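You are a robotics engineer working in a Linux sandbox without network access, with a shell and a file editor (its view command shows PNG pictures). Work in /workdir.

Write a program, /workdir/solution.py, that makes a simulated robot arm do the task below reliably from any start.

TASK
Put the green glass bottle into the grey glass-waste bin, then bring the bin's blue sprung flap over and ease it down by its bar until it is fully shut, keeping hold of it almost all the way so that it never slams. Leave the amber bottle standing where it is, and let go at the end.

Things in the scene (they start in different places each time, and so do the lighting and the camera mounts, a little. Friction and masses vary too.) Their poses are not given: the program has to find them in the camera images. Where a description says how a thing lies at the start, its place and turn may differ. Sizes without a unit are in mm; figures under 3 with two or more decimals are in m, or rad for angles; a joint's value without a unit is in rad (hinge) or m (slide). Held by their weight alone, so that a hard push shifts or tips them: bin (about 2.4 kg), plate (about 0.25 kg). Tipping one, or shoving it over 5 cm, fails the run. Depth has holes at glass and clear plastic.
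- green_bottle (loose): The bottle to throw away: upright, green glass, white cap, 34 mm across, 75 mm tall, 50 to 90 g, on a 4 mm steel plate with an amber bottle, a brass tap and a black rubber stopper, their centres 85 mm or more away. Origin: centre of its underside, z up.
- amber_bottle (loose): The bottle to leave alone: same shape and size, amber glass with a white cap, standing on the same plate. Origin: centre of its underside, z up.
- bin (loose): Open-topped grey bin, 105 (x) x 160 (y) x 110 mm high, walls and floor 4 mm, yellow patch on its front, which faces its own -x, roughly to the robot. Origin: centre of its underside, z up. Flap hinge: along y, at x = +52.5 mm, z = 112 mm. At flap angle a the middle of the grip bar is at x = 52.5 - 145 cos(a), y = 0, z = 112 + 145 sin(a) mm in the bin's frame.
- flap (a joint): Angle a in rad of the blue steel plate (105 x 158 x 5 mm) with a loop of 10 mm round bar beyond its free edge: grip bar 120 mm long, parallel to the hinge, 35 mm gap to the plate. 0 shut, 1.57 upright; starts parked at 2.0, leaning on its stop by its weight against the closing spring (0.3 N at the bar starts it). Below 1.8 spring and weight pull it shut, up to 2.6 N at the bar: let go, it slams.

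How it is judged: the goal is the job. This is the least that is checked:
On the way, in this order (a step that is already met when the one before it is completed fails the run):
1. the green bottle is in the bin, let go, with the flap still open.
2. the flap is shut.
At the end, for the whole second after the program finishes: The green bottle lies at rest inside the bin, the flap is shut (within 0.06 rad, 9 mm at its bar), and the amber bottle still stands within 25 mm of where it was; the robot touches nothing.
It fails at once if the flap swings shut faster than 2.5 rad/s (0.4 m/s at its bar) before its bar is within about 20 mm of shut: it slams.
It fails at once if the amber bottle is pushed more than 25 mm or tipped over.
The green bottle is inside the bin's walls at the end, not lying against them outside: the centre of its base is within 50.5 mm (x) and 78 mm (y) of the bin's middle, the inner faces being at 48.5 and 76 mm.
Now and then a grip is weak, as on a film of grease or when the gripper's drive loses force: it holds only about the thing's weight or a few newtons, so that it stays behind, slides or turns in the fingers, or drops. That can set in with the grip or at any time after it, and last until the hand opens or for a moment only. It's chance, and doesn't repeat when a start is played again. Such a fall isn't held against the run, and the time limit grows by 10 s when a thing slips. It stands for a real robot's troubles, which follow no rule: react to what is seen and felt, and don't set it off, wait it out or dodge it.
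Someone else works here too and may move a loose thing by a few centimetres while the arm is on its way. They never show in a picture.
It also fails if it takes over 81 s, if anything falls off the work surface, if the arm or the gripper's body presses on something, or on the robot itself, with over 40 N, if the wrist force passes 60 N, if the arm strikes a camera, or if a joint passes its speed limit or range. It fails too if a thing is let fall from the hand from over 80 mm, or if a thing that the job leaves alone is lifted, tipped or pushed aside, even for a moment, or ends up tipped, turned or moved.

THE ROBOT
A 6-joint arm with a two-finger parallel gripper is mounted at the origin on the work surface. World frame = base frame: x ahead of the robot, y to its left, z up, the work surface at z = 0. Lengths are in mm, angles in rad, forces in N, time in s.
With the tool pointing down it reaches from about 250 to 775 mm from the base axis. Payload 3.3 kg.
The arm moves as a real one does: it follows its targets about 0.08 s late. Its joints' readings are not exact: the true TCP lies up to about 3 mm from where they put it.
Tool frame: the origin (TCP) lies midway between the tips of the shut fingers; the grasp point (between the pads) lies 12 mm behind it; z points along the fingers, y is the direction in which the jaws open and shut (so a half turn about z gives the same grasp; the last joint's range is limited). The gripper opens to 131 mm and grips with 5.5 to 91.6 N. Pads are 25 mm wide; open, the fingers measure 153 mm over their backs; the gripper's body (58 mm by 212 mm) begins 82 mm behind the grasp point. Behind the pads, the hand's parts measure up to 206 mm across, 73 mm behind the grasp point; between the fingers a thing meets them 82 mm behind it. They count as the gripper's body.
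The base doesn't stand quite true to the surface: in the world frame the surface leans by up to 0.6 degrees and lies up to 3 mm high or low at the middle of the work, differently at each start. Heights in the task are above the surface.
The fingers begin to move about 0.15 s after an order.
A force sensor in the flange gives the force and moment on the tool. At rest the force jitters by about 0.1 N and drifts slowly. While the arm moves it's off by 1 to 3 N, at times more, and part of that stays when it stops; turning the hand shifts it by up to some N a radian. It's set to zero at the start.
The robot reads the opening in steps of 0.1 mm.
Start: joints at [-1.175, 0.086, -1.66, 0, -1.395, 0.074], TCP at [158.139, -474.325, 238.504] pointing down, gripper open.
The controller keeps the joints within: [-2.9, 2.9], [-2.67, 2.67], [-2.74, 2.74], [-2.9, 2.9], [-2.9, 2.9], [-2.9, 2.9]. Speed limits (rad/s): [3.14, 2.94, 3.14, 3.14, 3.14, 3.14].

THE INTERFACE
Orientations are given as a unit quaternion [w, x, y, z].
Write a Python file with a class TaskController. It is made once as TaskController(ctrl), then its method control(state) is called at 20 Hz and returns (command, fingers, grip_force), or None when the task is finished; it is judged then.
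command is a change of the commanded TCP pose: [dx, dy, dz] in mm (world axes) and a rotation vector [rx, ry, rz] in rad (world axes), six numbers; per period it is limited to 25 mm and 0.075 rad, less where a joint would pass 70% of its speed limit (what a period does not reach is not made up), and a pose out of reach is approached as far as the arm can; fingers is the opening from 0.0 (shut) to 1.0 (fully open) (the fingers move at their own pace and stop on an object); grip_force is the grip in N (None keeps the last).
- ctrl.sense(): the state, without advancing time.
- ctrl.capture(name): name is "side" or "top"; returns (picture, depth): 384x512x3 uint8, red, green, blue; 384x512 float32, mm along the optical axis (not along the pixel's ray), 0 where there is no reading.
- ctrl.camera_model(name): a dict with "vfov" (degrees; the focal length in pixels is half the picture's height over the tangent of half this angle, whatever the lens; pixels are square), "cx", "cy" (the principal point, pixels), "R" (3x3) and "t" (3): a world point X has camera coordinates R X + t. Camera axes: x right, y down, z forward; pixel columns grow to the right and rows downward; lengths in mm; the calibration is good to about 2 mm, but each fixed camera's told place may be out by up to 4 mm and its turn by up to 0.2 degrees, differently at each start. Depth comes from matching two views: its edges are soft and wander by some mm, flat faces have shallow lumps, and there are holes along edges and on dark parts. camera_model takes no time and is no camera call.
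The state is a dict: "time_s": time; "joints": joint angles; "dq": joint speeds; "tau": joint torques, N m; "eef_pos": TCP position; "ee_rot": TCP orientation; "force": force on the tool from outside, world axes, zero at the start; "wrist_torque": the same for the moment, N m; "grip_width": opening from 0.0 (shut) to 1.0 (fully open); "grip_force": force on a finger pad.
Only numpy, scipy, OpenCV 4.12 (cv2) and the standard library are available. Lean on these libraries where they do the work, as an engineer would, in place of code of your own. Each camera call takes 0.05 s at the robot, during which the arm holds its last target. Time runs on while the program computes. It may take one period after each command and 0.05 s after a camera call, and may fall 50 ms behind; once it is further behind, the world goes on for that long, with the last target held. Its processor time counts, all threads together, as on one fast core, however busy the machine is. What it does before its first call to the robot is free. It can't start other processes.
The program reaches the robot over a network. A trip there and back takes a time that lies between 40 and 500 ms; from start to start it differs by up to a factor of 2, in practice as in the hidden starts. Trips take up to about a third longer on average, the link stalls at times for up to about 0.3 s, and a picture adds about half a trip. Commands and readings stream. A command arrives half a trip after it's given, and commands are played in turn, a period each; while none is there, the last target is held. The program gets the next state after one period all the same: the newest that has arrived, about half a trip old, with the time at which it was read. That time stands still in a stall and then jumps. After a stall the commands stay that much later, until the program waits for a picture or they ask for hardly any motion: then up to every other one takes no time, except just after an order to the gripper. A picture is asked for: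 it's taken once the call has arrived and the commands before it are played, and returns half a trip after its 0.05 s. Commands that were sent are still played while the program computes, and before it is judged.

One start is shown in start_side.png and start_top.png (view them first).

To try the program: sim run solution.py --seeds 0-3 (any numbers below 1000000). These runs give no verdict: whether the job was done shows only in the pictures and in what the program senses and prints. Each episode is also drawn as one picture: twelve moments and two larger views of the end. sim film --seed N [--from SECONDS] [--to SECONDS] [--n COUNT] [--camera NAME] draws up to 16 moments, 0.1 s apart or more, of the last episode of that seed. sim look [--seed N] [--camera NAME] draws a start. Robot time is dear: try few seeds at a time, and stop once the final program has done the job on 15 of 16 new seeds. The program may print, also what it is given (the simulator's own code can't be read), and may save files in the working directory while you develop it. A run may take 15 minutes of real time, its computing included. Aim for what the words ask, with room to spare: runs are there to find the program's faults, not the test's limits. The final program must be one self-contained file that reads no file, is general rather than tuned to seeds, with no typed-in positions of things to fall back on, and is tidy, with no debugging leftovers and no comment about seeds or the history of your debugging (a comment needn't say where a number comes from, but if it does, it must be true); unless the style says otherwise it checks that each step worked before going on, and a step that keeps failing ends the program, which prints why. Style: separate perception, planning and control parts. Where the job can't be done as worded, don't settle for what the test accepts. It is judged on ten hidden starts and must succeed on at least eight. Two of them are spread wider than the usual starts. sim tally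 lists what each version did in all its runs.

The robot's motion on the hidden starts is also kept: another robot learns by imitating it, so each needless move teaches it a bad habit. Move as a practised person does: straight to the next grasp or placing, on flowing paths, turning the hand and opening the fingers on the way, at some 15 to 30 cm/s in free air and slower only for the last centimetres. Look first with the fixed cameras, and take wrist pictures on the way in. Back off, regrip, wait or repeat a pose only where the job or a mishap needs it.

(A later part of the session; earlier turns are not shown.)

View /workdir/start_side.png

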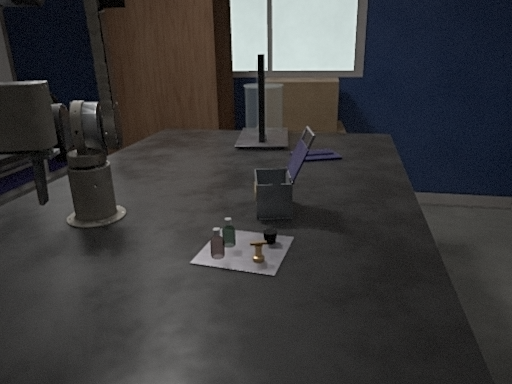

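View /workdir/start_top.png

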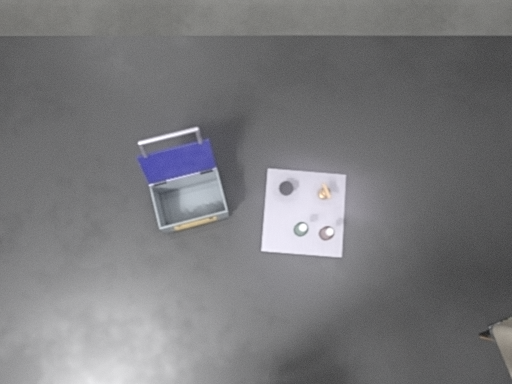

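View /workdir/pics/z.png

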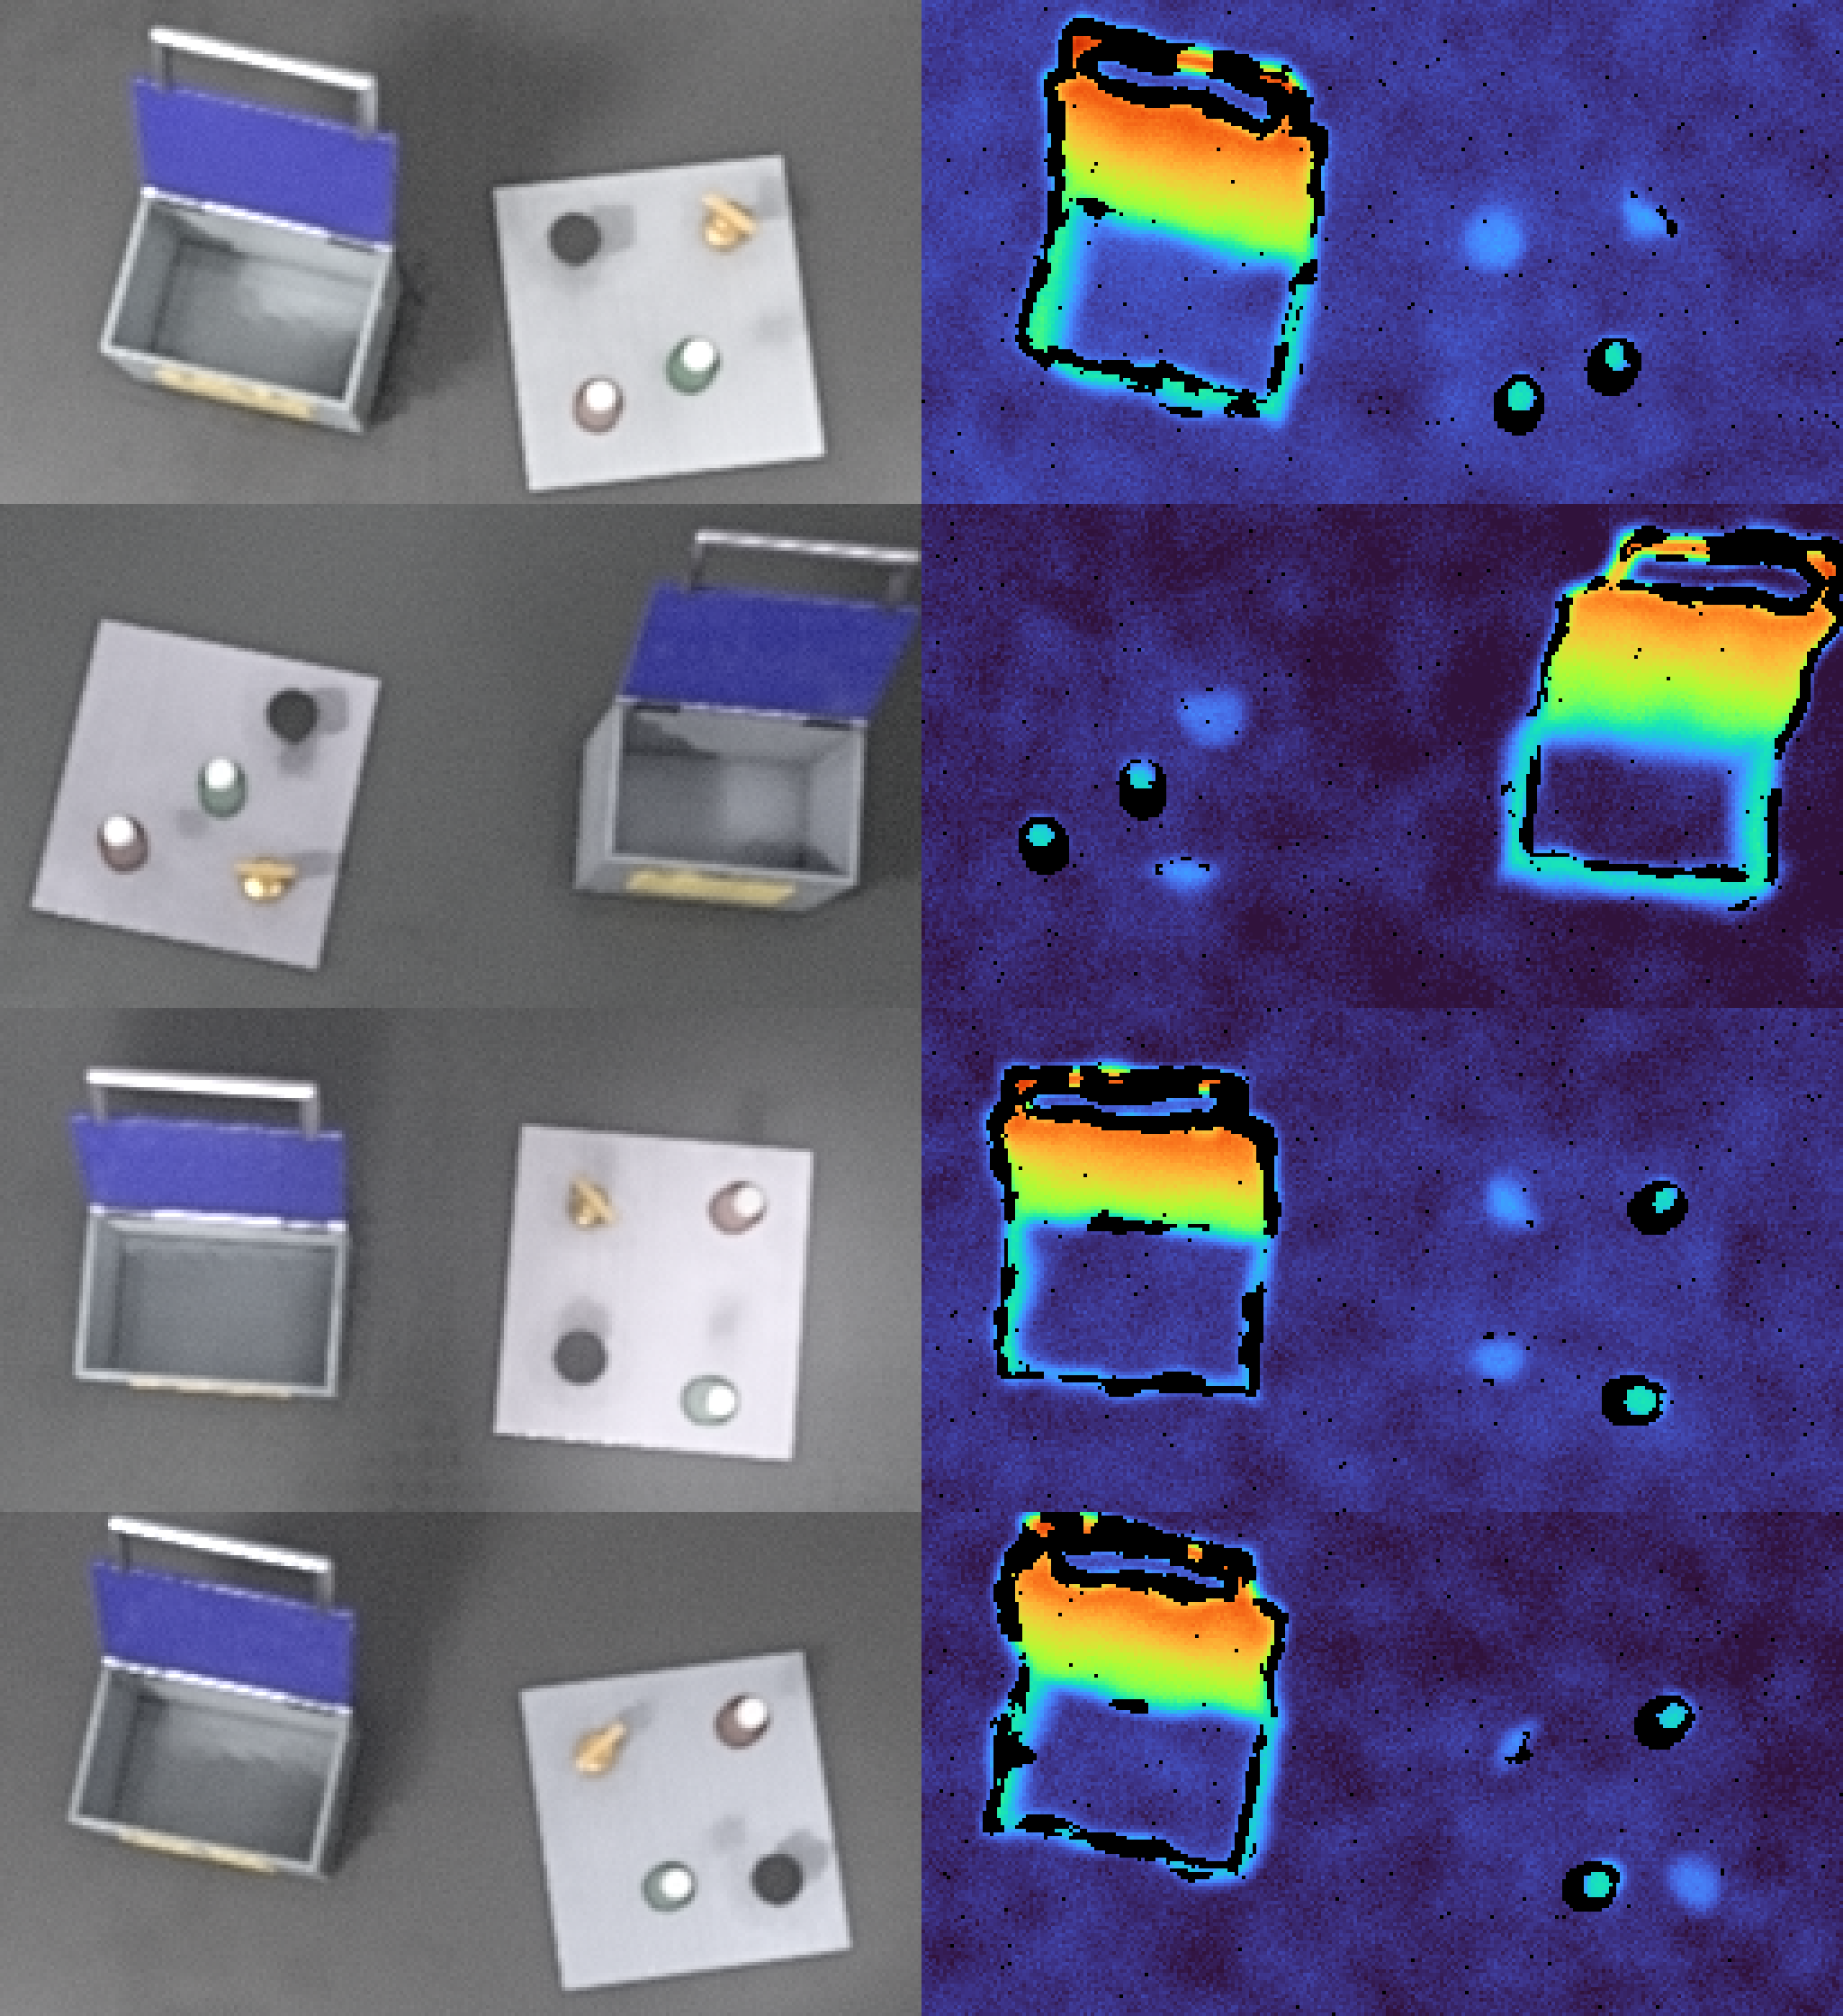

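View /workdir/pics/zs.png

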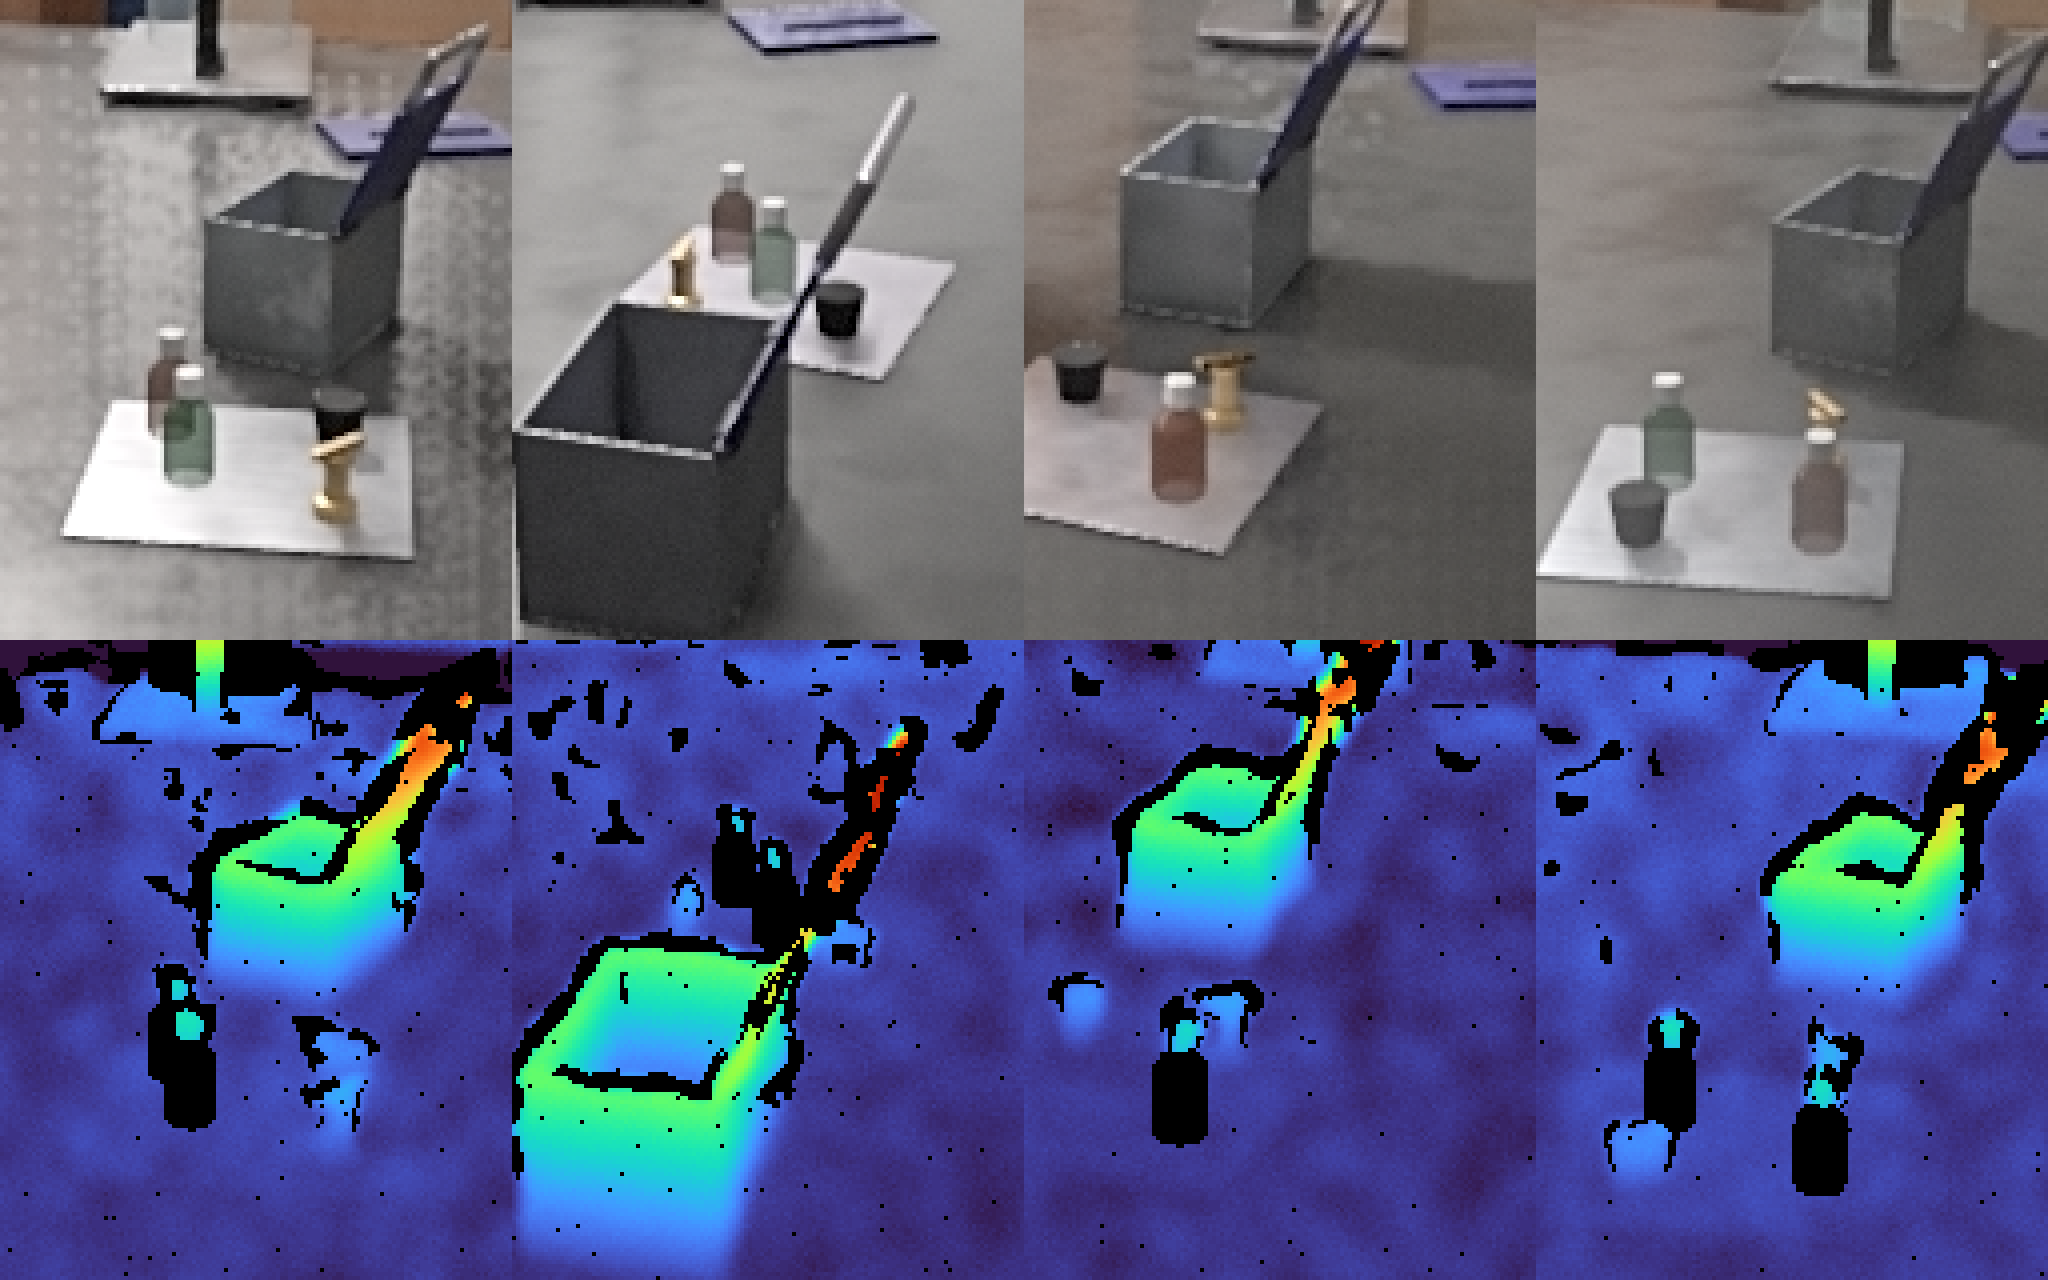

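```bash
cd /workdir; cat > ex.py <<'E'
import numpy as np, pickle
from scipy.spatial.transform import Rotation as Ro
def rot(q): return Ro.from_quat([q[1],q[2],q[3],q[0]])
class TaskController:
    def __init__(s, ctrl):
        s.c=ctrl; s.g=s.run(); s.log=[]; s.pics=[]; s.f=1.0
    def mv(s,p,R,T):
        p=np.array(p,float);n=int(T*20);dp=p-s.p;dr=(R*s.R.inv()).as_rotvec()
        u=np.linspace(0,1,n+1);u=u**3*(10-15*u+6*u*u)
        for k in np.diff(u):
            s.p=s.p+dp*k
            yield np.r_[dp*k,dr*k]
        s.R=R
    def wait(s,n):
        for _ in range(n): yield np.zeros(6)
    def pic(s):
        s.pics.append((s.st,s.c.capture('side'),s.c.capture('top')))
    def run(s):
        s.p=s.st['eef_pos'].copy(); s.R=R0=rot(s.st['ee_rot'])
        D=lambda yaw,t=0,r=0: Ro.from_euler('x',r)*Ro.from_euler('y',-t)*Ro.from_euler('z',yaw)*Ro.from_euler('x',np.pi)
        s.f=0.5
        yield from s.mv([600,-420,150],D(-np.pi/2),2.2); yield from s.wait(8); s.pic()
        s.f=0.08
        yield from s.mv([560,-420,150],D(0),2.2); yield from s.wait(8); s.pic()
        yield from s.mv([500,-300,330],D(-0.8,0.3,0.3),2.0)
        s.f=1
        yield from s.mv([480,0,330],D(-np.pi/2,0.6,-0.2),2.2); yield from s.wait(8); s.pic()
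        s.f=0
        yield from s.mv([680,100,330],D(-np.pi/2,0.0),2.0); yield from s.wait(8); s.pic()
        pickle.dump((s.log,s.pics,s.c.camera_model('side'),s.c.camera_model('top')),open('/workdir/data/ex.pkl','wb'))
    def control(s, st):
        s.st=st
        try: c=next(s.g)
        except StopIteration: return None
        s.log.append((st,s.p.copy(),s.f))
        return c,s.f,20
E
sim run ex.py --seeds 0
cat > k.py <<'E'
import pickle,numpy as np,cv2
from scipy.optimize import least_squares
from scipy.spatial.transform import Rotation as Ro
log,pics,ms,mt=pickle.load(open('data/ex.pkl','rb'))
Q=np.array([l[0]['joints'] for l in log]);P=np.array([l[0]['eef_pos'] for l in log]);RR=Ro.from_quat(np.array([l[0]['ee_rot'] for l in log])[:,[1,2,3,0]])
import itertools
for sg in itertools.product([1,-1],repeat=2):
    Rs=[];R=Ro.identity(len(Q))
    for i,(ax,s) in enumerate(zip('zyyzyz',[1,1,-1,sg[0],-1,sg[1]])):
        R=R*Ro.from_euler(ax,s*Q[:,i]);Rs.append(R.as_matrix())
    E=(R.inv()*RR);print(sg,E.mean().as_rotvec().round(3),(E*E.mean().inv()).magnitude().max())
    A=np.concatenate([np.tile([[0],[0],[1.]],(len(Q),1,1)),Rs[0][:,:,:2],Rs[1][:,:,[0,2]],Rs[2][:,:,[0,2]],Rs[3][:,:,:2],Rs[4][:,:,[0,2]],Rs[5][:,:,:2]],2).reshape(-1,13)
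    x=np.linalg.lstsq(A,P.ravel(),rcond=None)[0];print(x.round(1),np.abs(A@x-P.ravel()).max())
for l in log[::3]: print(round(l[0]['time_s'],2),l[1].round(0),l[0]['eef_pos'].round(1),l[0]['force'].round(1),l[2],round(l[0]['grip_width'],3),round(l[0]['grip_force'],1),l[0]['joints'].round(2))
cv2.imwrite('pics/z.png',cv2.resize(np.vstack([np.hstack([p[k][0][...,::-1] for p in pics]) for k in (1,2)]),None,fx=1,fy=1))
cv2.imwrite('pics/zs.png',cv2.resize(np.hstack([p[1][0][:300,150:450,::-1] for p in pics[:2]]),None,fx=3,fy=3,interpolation=cv2.INTER_CUBIC))
E
python3 k.py
```

View /workdir/pics/z.png

View /workdir/pics/zs.png

```text
seed 0: ran (15.05 s)
  peaks (forces smoothed over 0.04 s; joint_speed as a share of its limit): {'wrist_N': 0.89, 'joint_speed': 0.61}
seed 0 drawn, picture: /workdir/pics/film_13_0.png
1 run
(1, 1) [-0.    -0.     3.142] 5.359078583899846e-16
[279.    0.   13.5   0.  391.8   0.  472.2  -0.  -50.4  -0.  348.3  -0.
   0. ] 1.0800249583553523e-12
(1, -1) [ 0.    -0.    -2.912] 3.088561789469323
[279.   -0.   13.5   0.  391.8   0.  472.2  -0.  -50.4  -0.  348.3  -0.
  -0. ] 1.2505552149377763e-12
(-1, 1) [-0.124  0.262  3.084] 0.7167489123610646
[ 286.1  -49.8  -43.    51.8  397.3  638.1  513.3 -658.7   11.9   35.5
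  344.3    5.3   -3.4] 37.067326197074465
(-1, -1) [-0.    -0.229 -2.202] 2.6362958068175626
[ 266.1  -47.7  -43.3   52.9  395.   614.6  513.3 -646.4   16.9   43.8
  332.9    1.8   -7. ] 37.93151305648814
0.0 [ 158. -474.  238.] [ 158.1 -474.1  238.1] [0. 0. 0.] 0.5 1.0 0.0 [-1.18  0.09 -1.66  0.   -1.4   0.07]
0.1 [ 161. -474.  238.] [ 158.1 -474.1  238.1] [-0.  -0.1  0.1] 0.5 1.0 0.0 [-1.17  0.09 -1.66  0.   -1.4   0.07]
0.26 [ 172. -472.  235.] [ 158.3 -474.   238.1] [-0.6  0.1 -0.1] 0.5 0.951 0.0 [-1.17  0.09 -1.66  0.   -1.4   0.08]
0.41 [ 194. -470.  231.] [ 164.6 -472.   237.2] [-1.8 -0.1  0.6] 0.5 0.705 0.0 [-1.16  0.09 -1.66  0.   -1.39  0.1 ]
0.56 [ 228. -466.  224.] [ 182.6 -470.2  233.5] [-1.6  0.8 -0.7] 0.5 0.515 0.0 [-1.13  0.1  -1.66  0.   -1.39  0.14]
0.71 [ 272. -460.  215.] [ 211.4 -466.7  227.7] [-2.4 -0.6  0.6] 0.5 0.5 0.0 [-1.07  0.12 -1.64  0.   -1.38  0.22]
0.86 [ 323. -454.  205.] [ 251.3 -461.8  220. ] [ 0. -2.  0.] 0.5 0.5 0.0 [-1.    0.16 -1.62  0.   -1.36  0.32]
1.01 [ 379. -447.  194.] [ 300.1 -455.8  210.3] [ 0.6  0.4 -0.5] 0.5 0.5 0.0 [-0.92  0.22 -1.57  0.   -1.35  0.43]
1.16 [ 435. -440.  183.] [ 354.7 -449.1  199.4] [ 0.7  0.1 -0. ] 0.5 0.5 0.0 [-0.84  0.29 -1.51  0.   -1.34  0.56]
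1.31 [ 487. -434.  173.] [ 411.2 -442.3  188.1] [-1.7  0.6 -0.9] 0.5 0.5 0.0 [-0.76  0.37 -1.43  0.   -1.34  0.67]
1.46 [ 531. -429.  164.] [ 466.9 -437.   177.1] [ 1.4 -0.8 -1.1] 0.5 0.5 0.0 [-0.69  0.47 -1.33  0.   -1.34  0.78]
1.61 [ 564. -424.  157.] [ 514.7 -430.9  167.3] [1.5 1.4 0.7] 0.5 0.5 0.0 [-0.64  0.55 -1.22  0.   -1.36  0.86]
1.76 [ 586. -422.  153.] [ 553.1 -426.1  159.3] [ 1.4  0.3 -1.2] 0.5 0.5 0.0 [-0.6   0.63 -1.12  0.   -1.38  0.93]
1.91 [ 597. -420.  151.] [ 580.1 -422.7  153.6] [ 2.2 -0.8 -0.1] 0.5 0.5 0.0 [-0.58  0.69 -1.05  0.   -1.4   0.98]
2.06 [ 600. -420.  150.] [ 595.4 -420.8  150.4] [ 1.9 -0.3 -0.3] 0.5 0.5 0.0 [-0.56  0.73 -1.    0.   -1.41  1.  ]
2.21 [ 600. -420.  150.] [ 600.1 -420.   149.9] [ 0.7 -0.2 -0.2] 0.5 0.5 0.0 [-0.56  0.74 -0.98  0.   -1.42  1.01]
2.36 [ 600. -420.  150.] [ 600.2 -420.   150.3] [ 0.8 -0.  -0.4] 0.5 0.5 0.0 [-0.56  0.74 -0.98  0.   -1.42  1.01]
2.51 [ 600. -420.  150.] [ 600.  -419.9  150.3] [ 0.7 -0.4 -0.4] 0.5 0.5 0.0 [-0.56  0.74 -0.98  0.   -1.42  1.01]
3.03 [ 600. -420.  150.] [ 600.1 -420.2  150.8] [ 1.2 -0.6 -0.6] 0.08 0.5 0.0 [-0.56  0.74 -0.98 -0.   -1.42  1.01]
3.18 [ 599. -420.  150.] [ 600.1 -420.2  150.8] [ 1.2 -0.5 -0.5] 0.08 0.5 0.0 [-0.56  0.74 -0.98 -0.   -1.42  1.01]
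3.34 [ 598. -420.  150.] [ 600.1 -420.3  150.8] [ 1.1 -0.7 -0.4] 0.08 0.292 0.0 [-0.56  0.74 -0.98 -0.   -1.42  0.99]
3.49 [ 595. -420.  150.] [ 599.7 -420.   150.3] [ 0.9  0.2 -0. ] 0.08 0.097 0.0 [-0.56  0.74 -0.98 -0.   -1.42  0.94]
3.64 [ 591. -420.  150.] [ 596.8 -418.1  147.8] [ 0.2 -0.5 -1.4] 0.08 0.081 0.0 [-0.56  0.74 -0.99 -0.   -1.42  0.85]
3.79 [ 587. -420.  150.] [ 594.1 -417.   147.8] [ 0.4 -0.6  0.2] 0.08 0.08 0.0 [-0.56  0.73 -1.   -0.   -1.42  0.72]
3.94 [ 582. -420.  150.] [ 590.1 -416.9  148. ] [-0.9  0.7 -1.2] 0.08 0.08 0.0 [-0.56  0.72 -1.02 -0.   -1.41  0.55]
4.09 [ 577. -420.  150.] [ 585.2 -416.9  148.1] [-1.2 -0.3  0.1] 0.08 0.08 0.0 [-0.57  0.71 -1.03 -0.   -1.41  0.36]
4.24 [ 572. -420.  150.] [ 580.1 -417.   148.1] [-2.  -0.8  0.7] 0.08 0.08 0.0 [-0.57  0.7  -1.05 -0.   -1.4   0.16]
4.38 [ 568. -420.  150.] [ 575.4 -417.1  148.2] [-4.5  0.2 -0.3] 0.08 0.08 0.0 [-0.57  0.68 -1.07 -0.   -1.39 -0.03]
4.54 [ 564. -420.  150.] [ 570.5 -417.2  148.2] [-3.3 -0.  -0.6] 0.08 0.08 0.0 [-0.58  0.67 -1.09 -0.   -1.39 -0.22]
4.68 [ 562. -420.  150.] [ 566.9 -417.2  148.3] [-4.8 -2.8  0.6] 0.08 0.08 0.0 [-0.58  0.67 -1.1  -0.   -1.38 -0.37]
4.83 [ 560. -420.  150.] [ 564.  -417.3  148.3] [-4.6 -2.  -0.4] 0.08 0.08 0.0 [-0.58  0.66 -1.11 -0.   -1.38 -0.48]
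4.98 [ 560. -420.  150.] [ 562.3 -417.3  148.4] [-4.4 -2.2  0.1] 0.08 0.08 0.0 [-0.59  0.66 -1.11 -0.   -1.38 -0.55]
5.14 [ 560. -420.  150.] [ 561.3 -418.1  148.6] [-5.5 -2.6 -1.1] 0.08 0.08 0.0 [-0.59  0.65 -1.12 -0.   -1.38 -0.58]
5.29 [ 560. -420.  150.] [ 560.4 -419.4  149.8] [-5.  -2.5 -0.1] 0.08 0.08 0.0 [-0.59  0.65 -1.12 -0.   -1.37 -0.59]
5.44 [ 560. -420.  150.] [ 560.  -420.2  150.3] [-5.3 -2.2  0.1] 0.08 0.08 0.0 [-0.59  0.65 -1.12 -0.   -1.37 -0.59]
5.98 [ 560. -420.  150.] [ 560.  -420.3  150.4] [-5.1 -2.3 -0.2] 0.08 0.08 0.0 [-0.59  0.65 -1.12  0.   -1.37 -0.59]
6.13 [ 559. -418.  153.] [ 560.  -420.3  150.5] [-5.1 -2.4 -0.3] 0.08 0.08 0.0 [-0.59  0.65 -1.12  0.   -1.37 -0.59]
6.28 [ 557. -413.  160.] [ 560.3 -419.7  151.5] [-5.7 -2.3 -0.7] 0.08 0.08 0.0 [-0.59  0.64 -1.12  0.   -1.37 -0.59]
6.43 [ 552. -404.  174.] [ 558.8 -416.3  156.7] [-5.4 -2.5 -1.1] 0.08 0.08 0.0 [-0.6   0.63 -1.12  0.02 -1.38 -0.57]
6.58 [ 546. -392.  192.] [ 554.6 -408.6  167.9] [-5.5 -2.8 -0.8] 0.08 0.08 0.0 [-0.6   0.61 -1.13  0.04 -1.4  -0.53]
6.73 [ 538. -377.  215.] [ 549.2 -397.6  184.6] [-4.8 -2.6 -0.1] 0.08 0.08 0.0 [-0.61  0.58 -1.14  0.08 -1.43 -0.47]
6.88 [ 530. -360.  240.] [ 542.2 -383.6  205.9] [-3.1 -1.6  1.5] 0.08 0.08 0.0 [-0.63  0.54 -1.16  0.13 -1.46 -0.39]
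7.03 [ 522. -343.  265.] [ 534.1 -367.5  230.4] [-2.9 -2.3  0.5] 0.08 0.08 0.0 [-0.65  0.48 -1.18  0.19 -1.49 -0.29]
7.17 [ 514. -328.  288.] [ 526.2 -351.7  254.5] [-4.2  0.1  0.9] 0.08 0.08 0.0 [-0.67  0.43 -1.21  0.25 -1.51 -0.2 ]
7.33 [ 508. -316.  306.] [ 517.7 -334.9  280.1] [-2.6 -0.8  0.4] 0.08 0.08 0.0 [-0.69  0.37 -1.24  0.31 -1.53 -0.1 ]
7.47 [ 503. -307.  320.] [ 511.  -321.9  299.9] [-3.2  0.6  0.9] 0.08 0.08 0.0 [-0.7   0.31 -1.27  0.35 -1.54 -0.02]
7.62 [ 501. -302.  327.] [ 505.6 -311.2  316. ] [-3.   0.2 -0.1] 0.08 0.08 0.0 [-0.72  0.27 -1.3   0.39 -1.55  0.05]
7.78 [ 500. -300.  330.] [ 502.1 -304.3  326.3] [-2.5  0.6  1.1] 0.08 0.08 0.0 [-0.73  0.24 -1.31  0.41 -1.55  0.09]
7.92 [ 500. -300.  330.] [ 500.4 -301.1  330.2] [-2.1  0.6  1.3] 1 0.08 0.0 [-0.73  0.23 -1.32  0.42 -1.55  0.11]
8.08 [ 500. -298.  330.] [ 500.2 -300.3  330.4] [-1.7  0.   0.8] 1 0.08 0.0 [-0.73  0.23 -1.32  0.42 -1.55  0.12]
8.22 [ 499. -291.  330.] [ 499.5 -299.8  329.8] [-1.8 -0.4  1.4] 1 0.119 0.0 [-0.73  0.23 -1.33  0.42 -1.55  0.12]
8.38 [ 498. -276.  330.] [ 497.7 -296.2  329.4] [-2.4 -1.1  1.4] 1 0.375 0.0 [-0.73  0.21 -1.35  0.42 -1.54  0.13]
8.53 [ 497. -253.  330.] [ 497.5 -284.3  329.6] [-1.6  0.1  0.3] 1 0.642 0.0 [-0.71  0.17 -1.4   0.42 -1.5   0.16]
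8.68 [ 495. -223.  330.] [ 496.7 -264.1  329.9] [-1.5 -1.6 -0.1] 1 0.91 0.0 [-0.68  0.1  -1.48  0.42 -1.45  0.22]
8.82 [ 493. -188.  330.] [ 495.5 -237.9  330. ] [-1.2 -0.2 -1.2] 1 0.995 0.0 [-0.64  0.01 -1.57  0.41 -1.38  0.3 ]
8.98 [ 490. -150.  330.] [ 492.9 -203.   330. ] [-1.5 -0.9  2. ] 1 1.0 0.0 [-0.57 -0.1  -1.69  0.39 -1.28  0.44]
9.13 [ 487. -112.  330.] [ 490.  -166.   330.1] [-0.  -0.8  1.6] 1 1.0 0.0 [-0.46 -0.22 -1.81  0.33 -1.19  0.62]
9.28 [485. -77. 330.] [ 487.2 -130.1  330.1] [ 0.1 -0.2  1.2] 1 1.0 0.0 [-0.34 -0.32 -1.91  0.24 -1.1   0.83]
9.43 [483. -47. 330.] [484.1 -91.6 330.2] [0.3 1.1 1.8] 1 1.0 0.0 [-0.17 -0.42 -2.    0.09 -1.02  1.12]
9.57 [482. -24. 330.] [481.8 -61.  330.2] [1.2 0.1 0.2] 1 1.0 0.0 [-0.01 -0.47 -2.06 -0.07 -0.98  1.39]
9.73 [481.  -9. 330.] [480.3 -33.2 330. ] [0.6 0.  0.1] 1 1.0 0.0 [ 0.14 -0.5  -2.1  -0.22 -0.98  1.65]
9.88 [480.  -2. 330.] [481.2 -14.8 330.8] [0.7 0.5 0.5] 1 1.0 0.0 [ 0.23 -0.5  -2.12 -0.32 -0.98  1.81]
10.03 [480.  -0. 330.] [480.2  -3.4 331.6] [ 1.2  1.2 -0.5] 1 1.0 0.0 [ 0.29 -0.5  -2.13 -0.38 -0.99  1.91]
10.18 [480.  -0. 330.] [479.8   0.  332.5] [ 1.3 -0.   0.5] 1 1.0 0.0 [ 0.31 -0.5  -2.13 -0.4  -1.    1.95]
10.32 [480.  -0. 330.] [ 4.797e+02 -3.000e-01  3.314e+02] [ 1.4 -0.5  0.7] 1 1.0 0.0 [ 0.31 -0.5  -2.13 -0.4  -1.    1.95]
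10.47 [480.  -0. 330.] [479.7  -0.7 330.2] [ 1.4 -0.3  0.6] 1 1.0 0.0 [ 0.31 -0.49 -2.13 -0.4  -1.    1.95]
11.03 [481.   0. 330.] [ 4.797e+02 -3.000e-01  3.296e+02] [ 1.1 -0.2  0.8] 0 1.0 0.0 [ 0.31 -0.49 -2.13 -0.4  -1.    1.95]
11.18 [485.   3. 330.] [ 4.797e+02 -3.000e-01  3.293e+02] [ 0.5 -0.4  0.2] 0 0.998 0.0 [ 0.31 -0.49 -2.13 -0.4  -1.    1.95]
11.32 [496.   8. 330.] [482.6   1.2 330.4] [-0.4 -1.2  0.3] 0 0.792 0.0 [ 0.31 -0.48 -2.12 -0.4  -1.01  1.95]
11.47 [513.  16. 330.] [490.    6.5 330.8] [ 0.1 -0.9 -0.9] 0 0.543 0.0 [ 0.31 -0.44 -2.08 -0.38 -1.02  1.94]
11.62 [535.  28. 330.] [503.7  13.4 330.8] [-0.3 -1.3  0.5] 0 0.275 0.0 [ 0.3  -0.36 -2.01 -0.34 -1.05  1.91]
11.78 [561.  41. 330.] [524.9  24.  330.7] [ 0.4 -1.4  1. ] 0 0.029 0.0 [ 0.28 -0.25 -1.9  -0.29 -1.1   1.88]
11.92 [589.  55. 330.] [548.3  35.8 330.5] [ 2.1 -0.9  1.3] 0 0.004 0.0 [ 0.27 -0.13 -1.77 -0.24 -1.16  1.85]
12.07 [617.  68. 330.] [576.   49.7 330.3] [ 1.4 -0.8 -0.1] 0 0.004 0.0 [ 0.25  0.01 -1.6  -0.18 -1.25  1.82]
12.22 [640.  80. 330.] [605.6  64.5 330. ] [ 1.2 -0.6  1.1] 0 0.004 0.0 [ 0.24  0.16 -1.42 -0.12 -1.36  1.79]
12.37 [659.  90. 330.] [630.   76.7 329.6] [ 1.5  0.3 -1. ] 0 0.004 0.0 [ 0.22  0.29 -1.25 -0.08 -1.47  1.78]
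12.53 [672.  96. 330.] [652.8  88.  329. ] [ 1.1  1.  -0. ] 0 0.004 0.0 [ 0.21  0.42 -1.07 -0.05 -1.58  1.77]
12.68 [678.  99. 330.] [668.3  95.7 328.4] [ 1.2 -0.7 -0.4] 0 0.004 0.0 [ 0.21  0.52 -0.94 -0.02 -1.66  1.77]
12.82 [680. 100. 330.] [677.4 100.2 327.9] [ 1.7 -0.5 -0.2] 0 0.004 0.0 [ 0.2   0.58 -0.85 -0.01 -1.71  1.77]
12.97 [680. 100. 330.] [680.4 101.6 328.1] [ 1.7 -0.7 -0.1] 0 0.004 0.0 [ 0.2   0.6  -0.81 -0.   -1.73  1.77]
13.12 [680. 100. 330.] [680.2 100.7 328.6] [ 1.2 -0.5 -0.1] 0 0.004 0.0 [ 0.2   0.6  -0.81 -0.   -1.73  1.77]
13.28 [680. 100. 330.] [680.3 100.1 328.6] [ 1.1 -0.5 -0.4] 0 0.004 0.0 [ 0.2   0.6  -0.81 -0.   -1.73  1.77]
```

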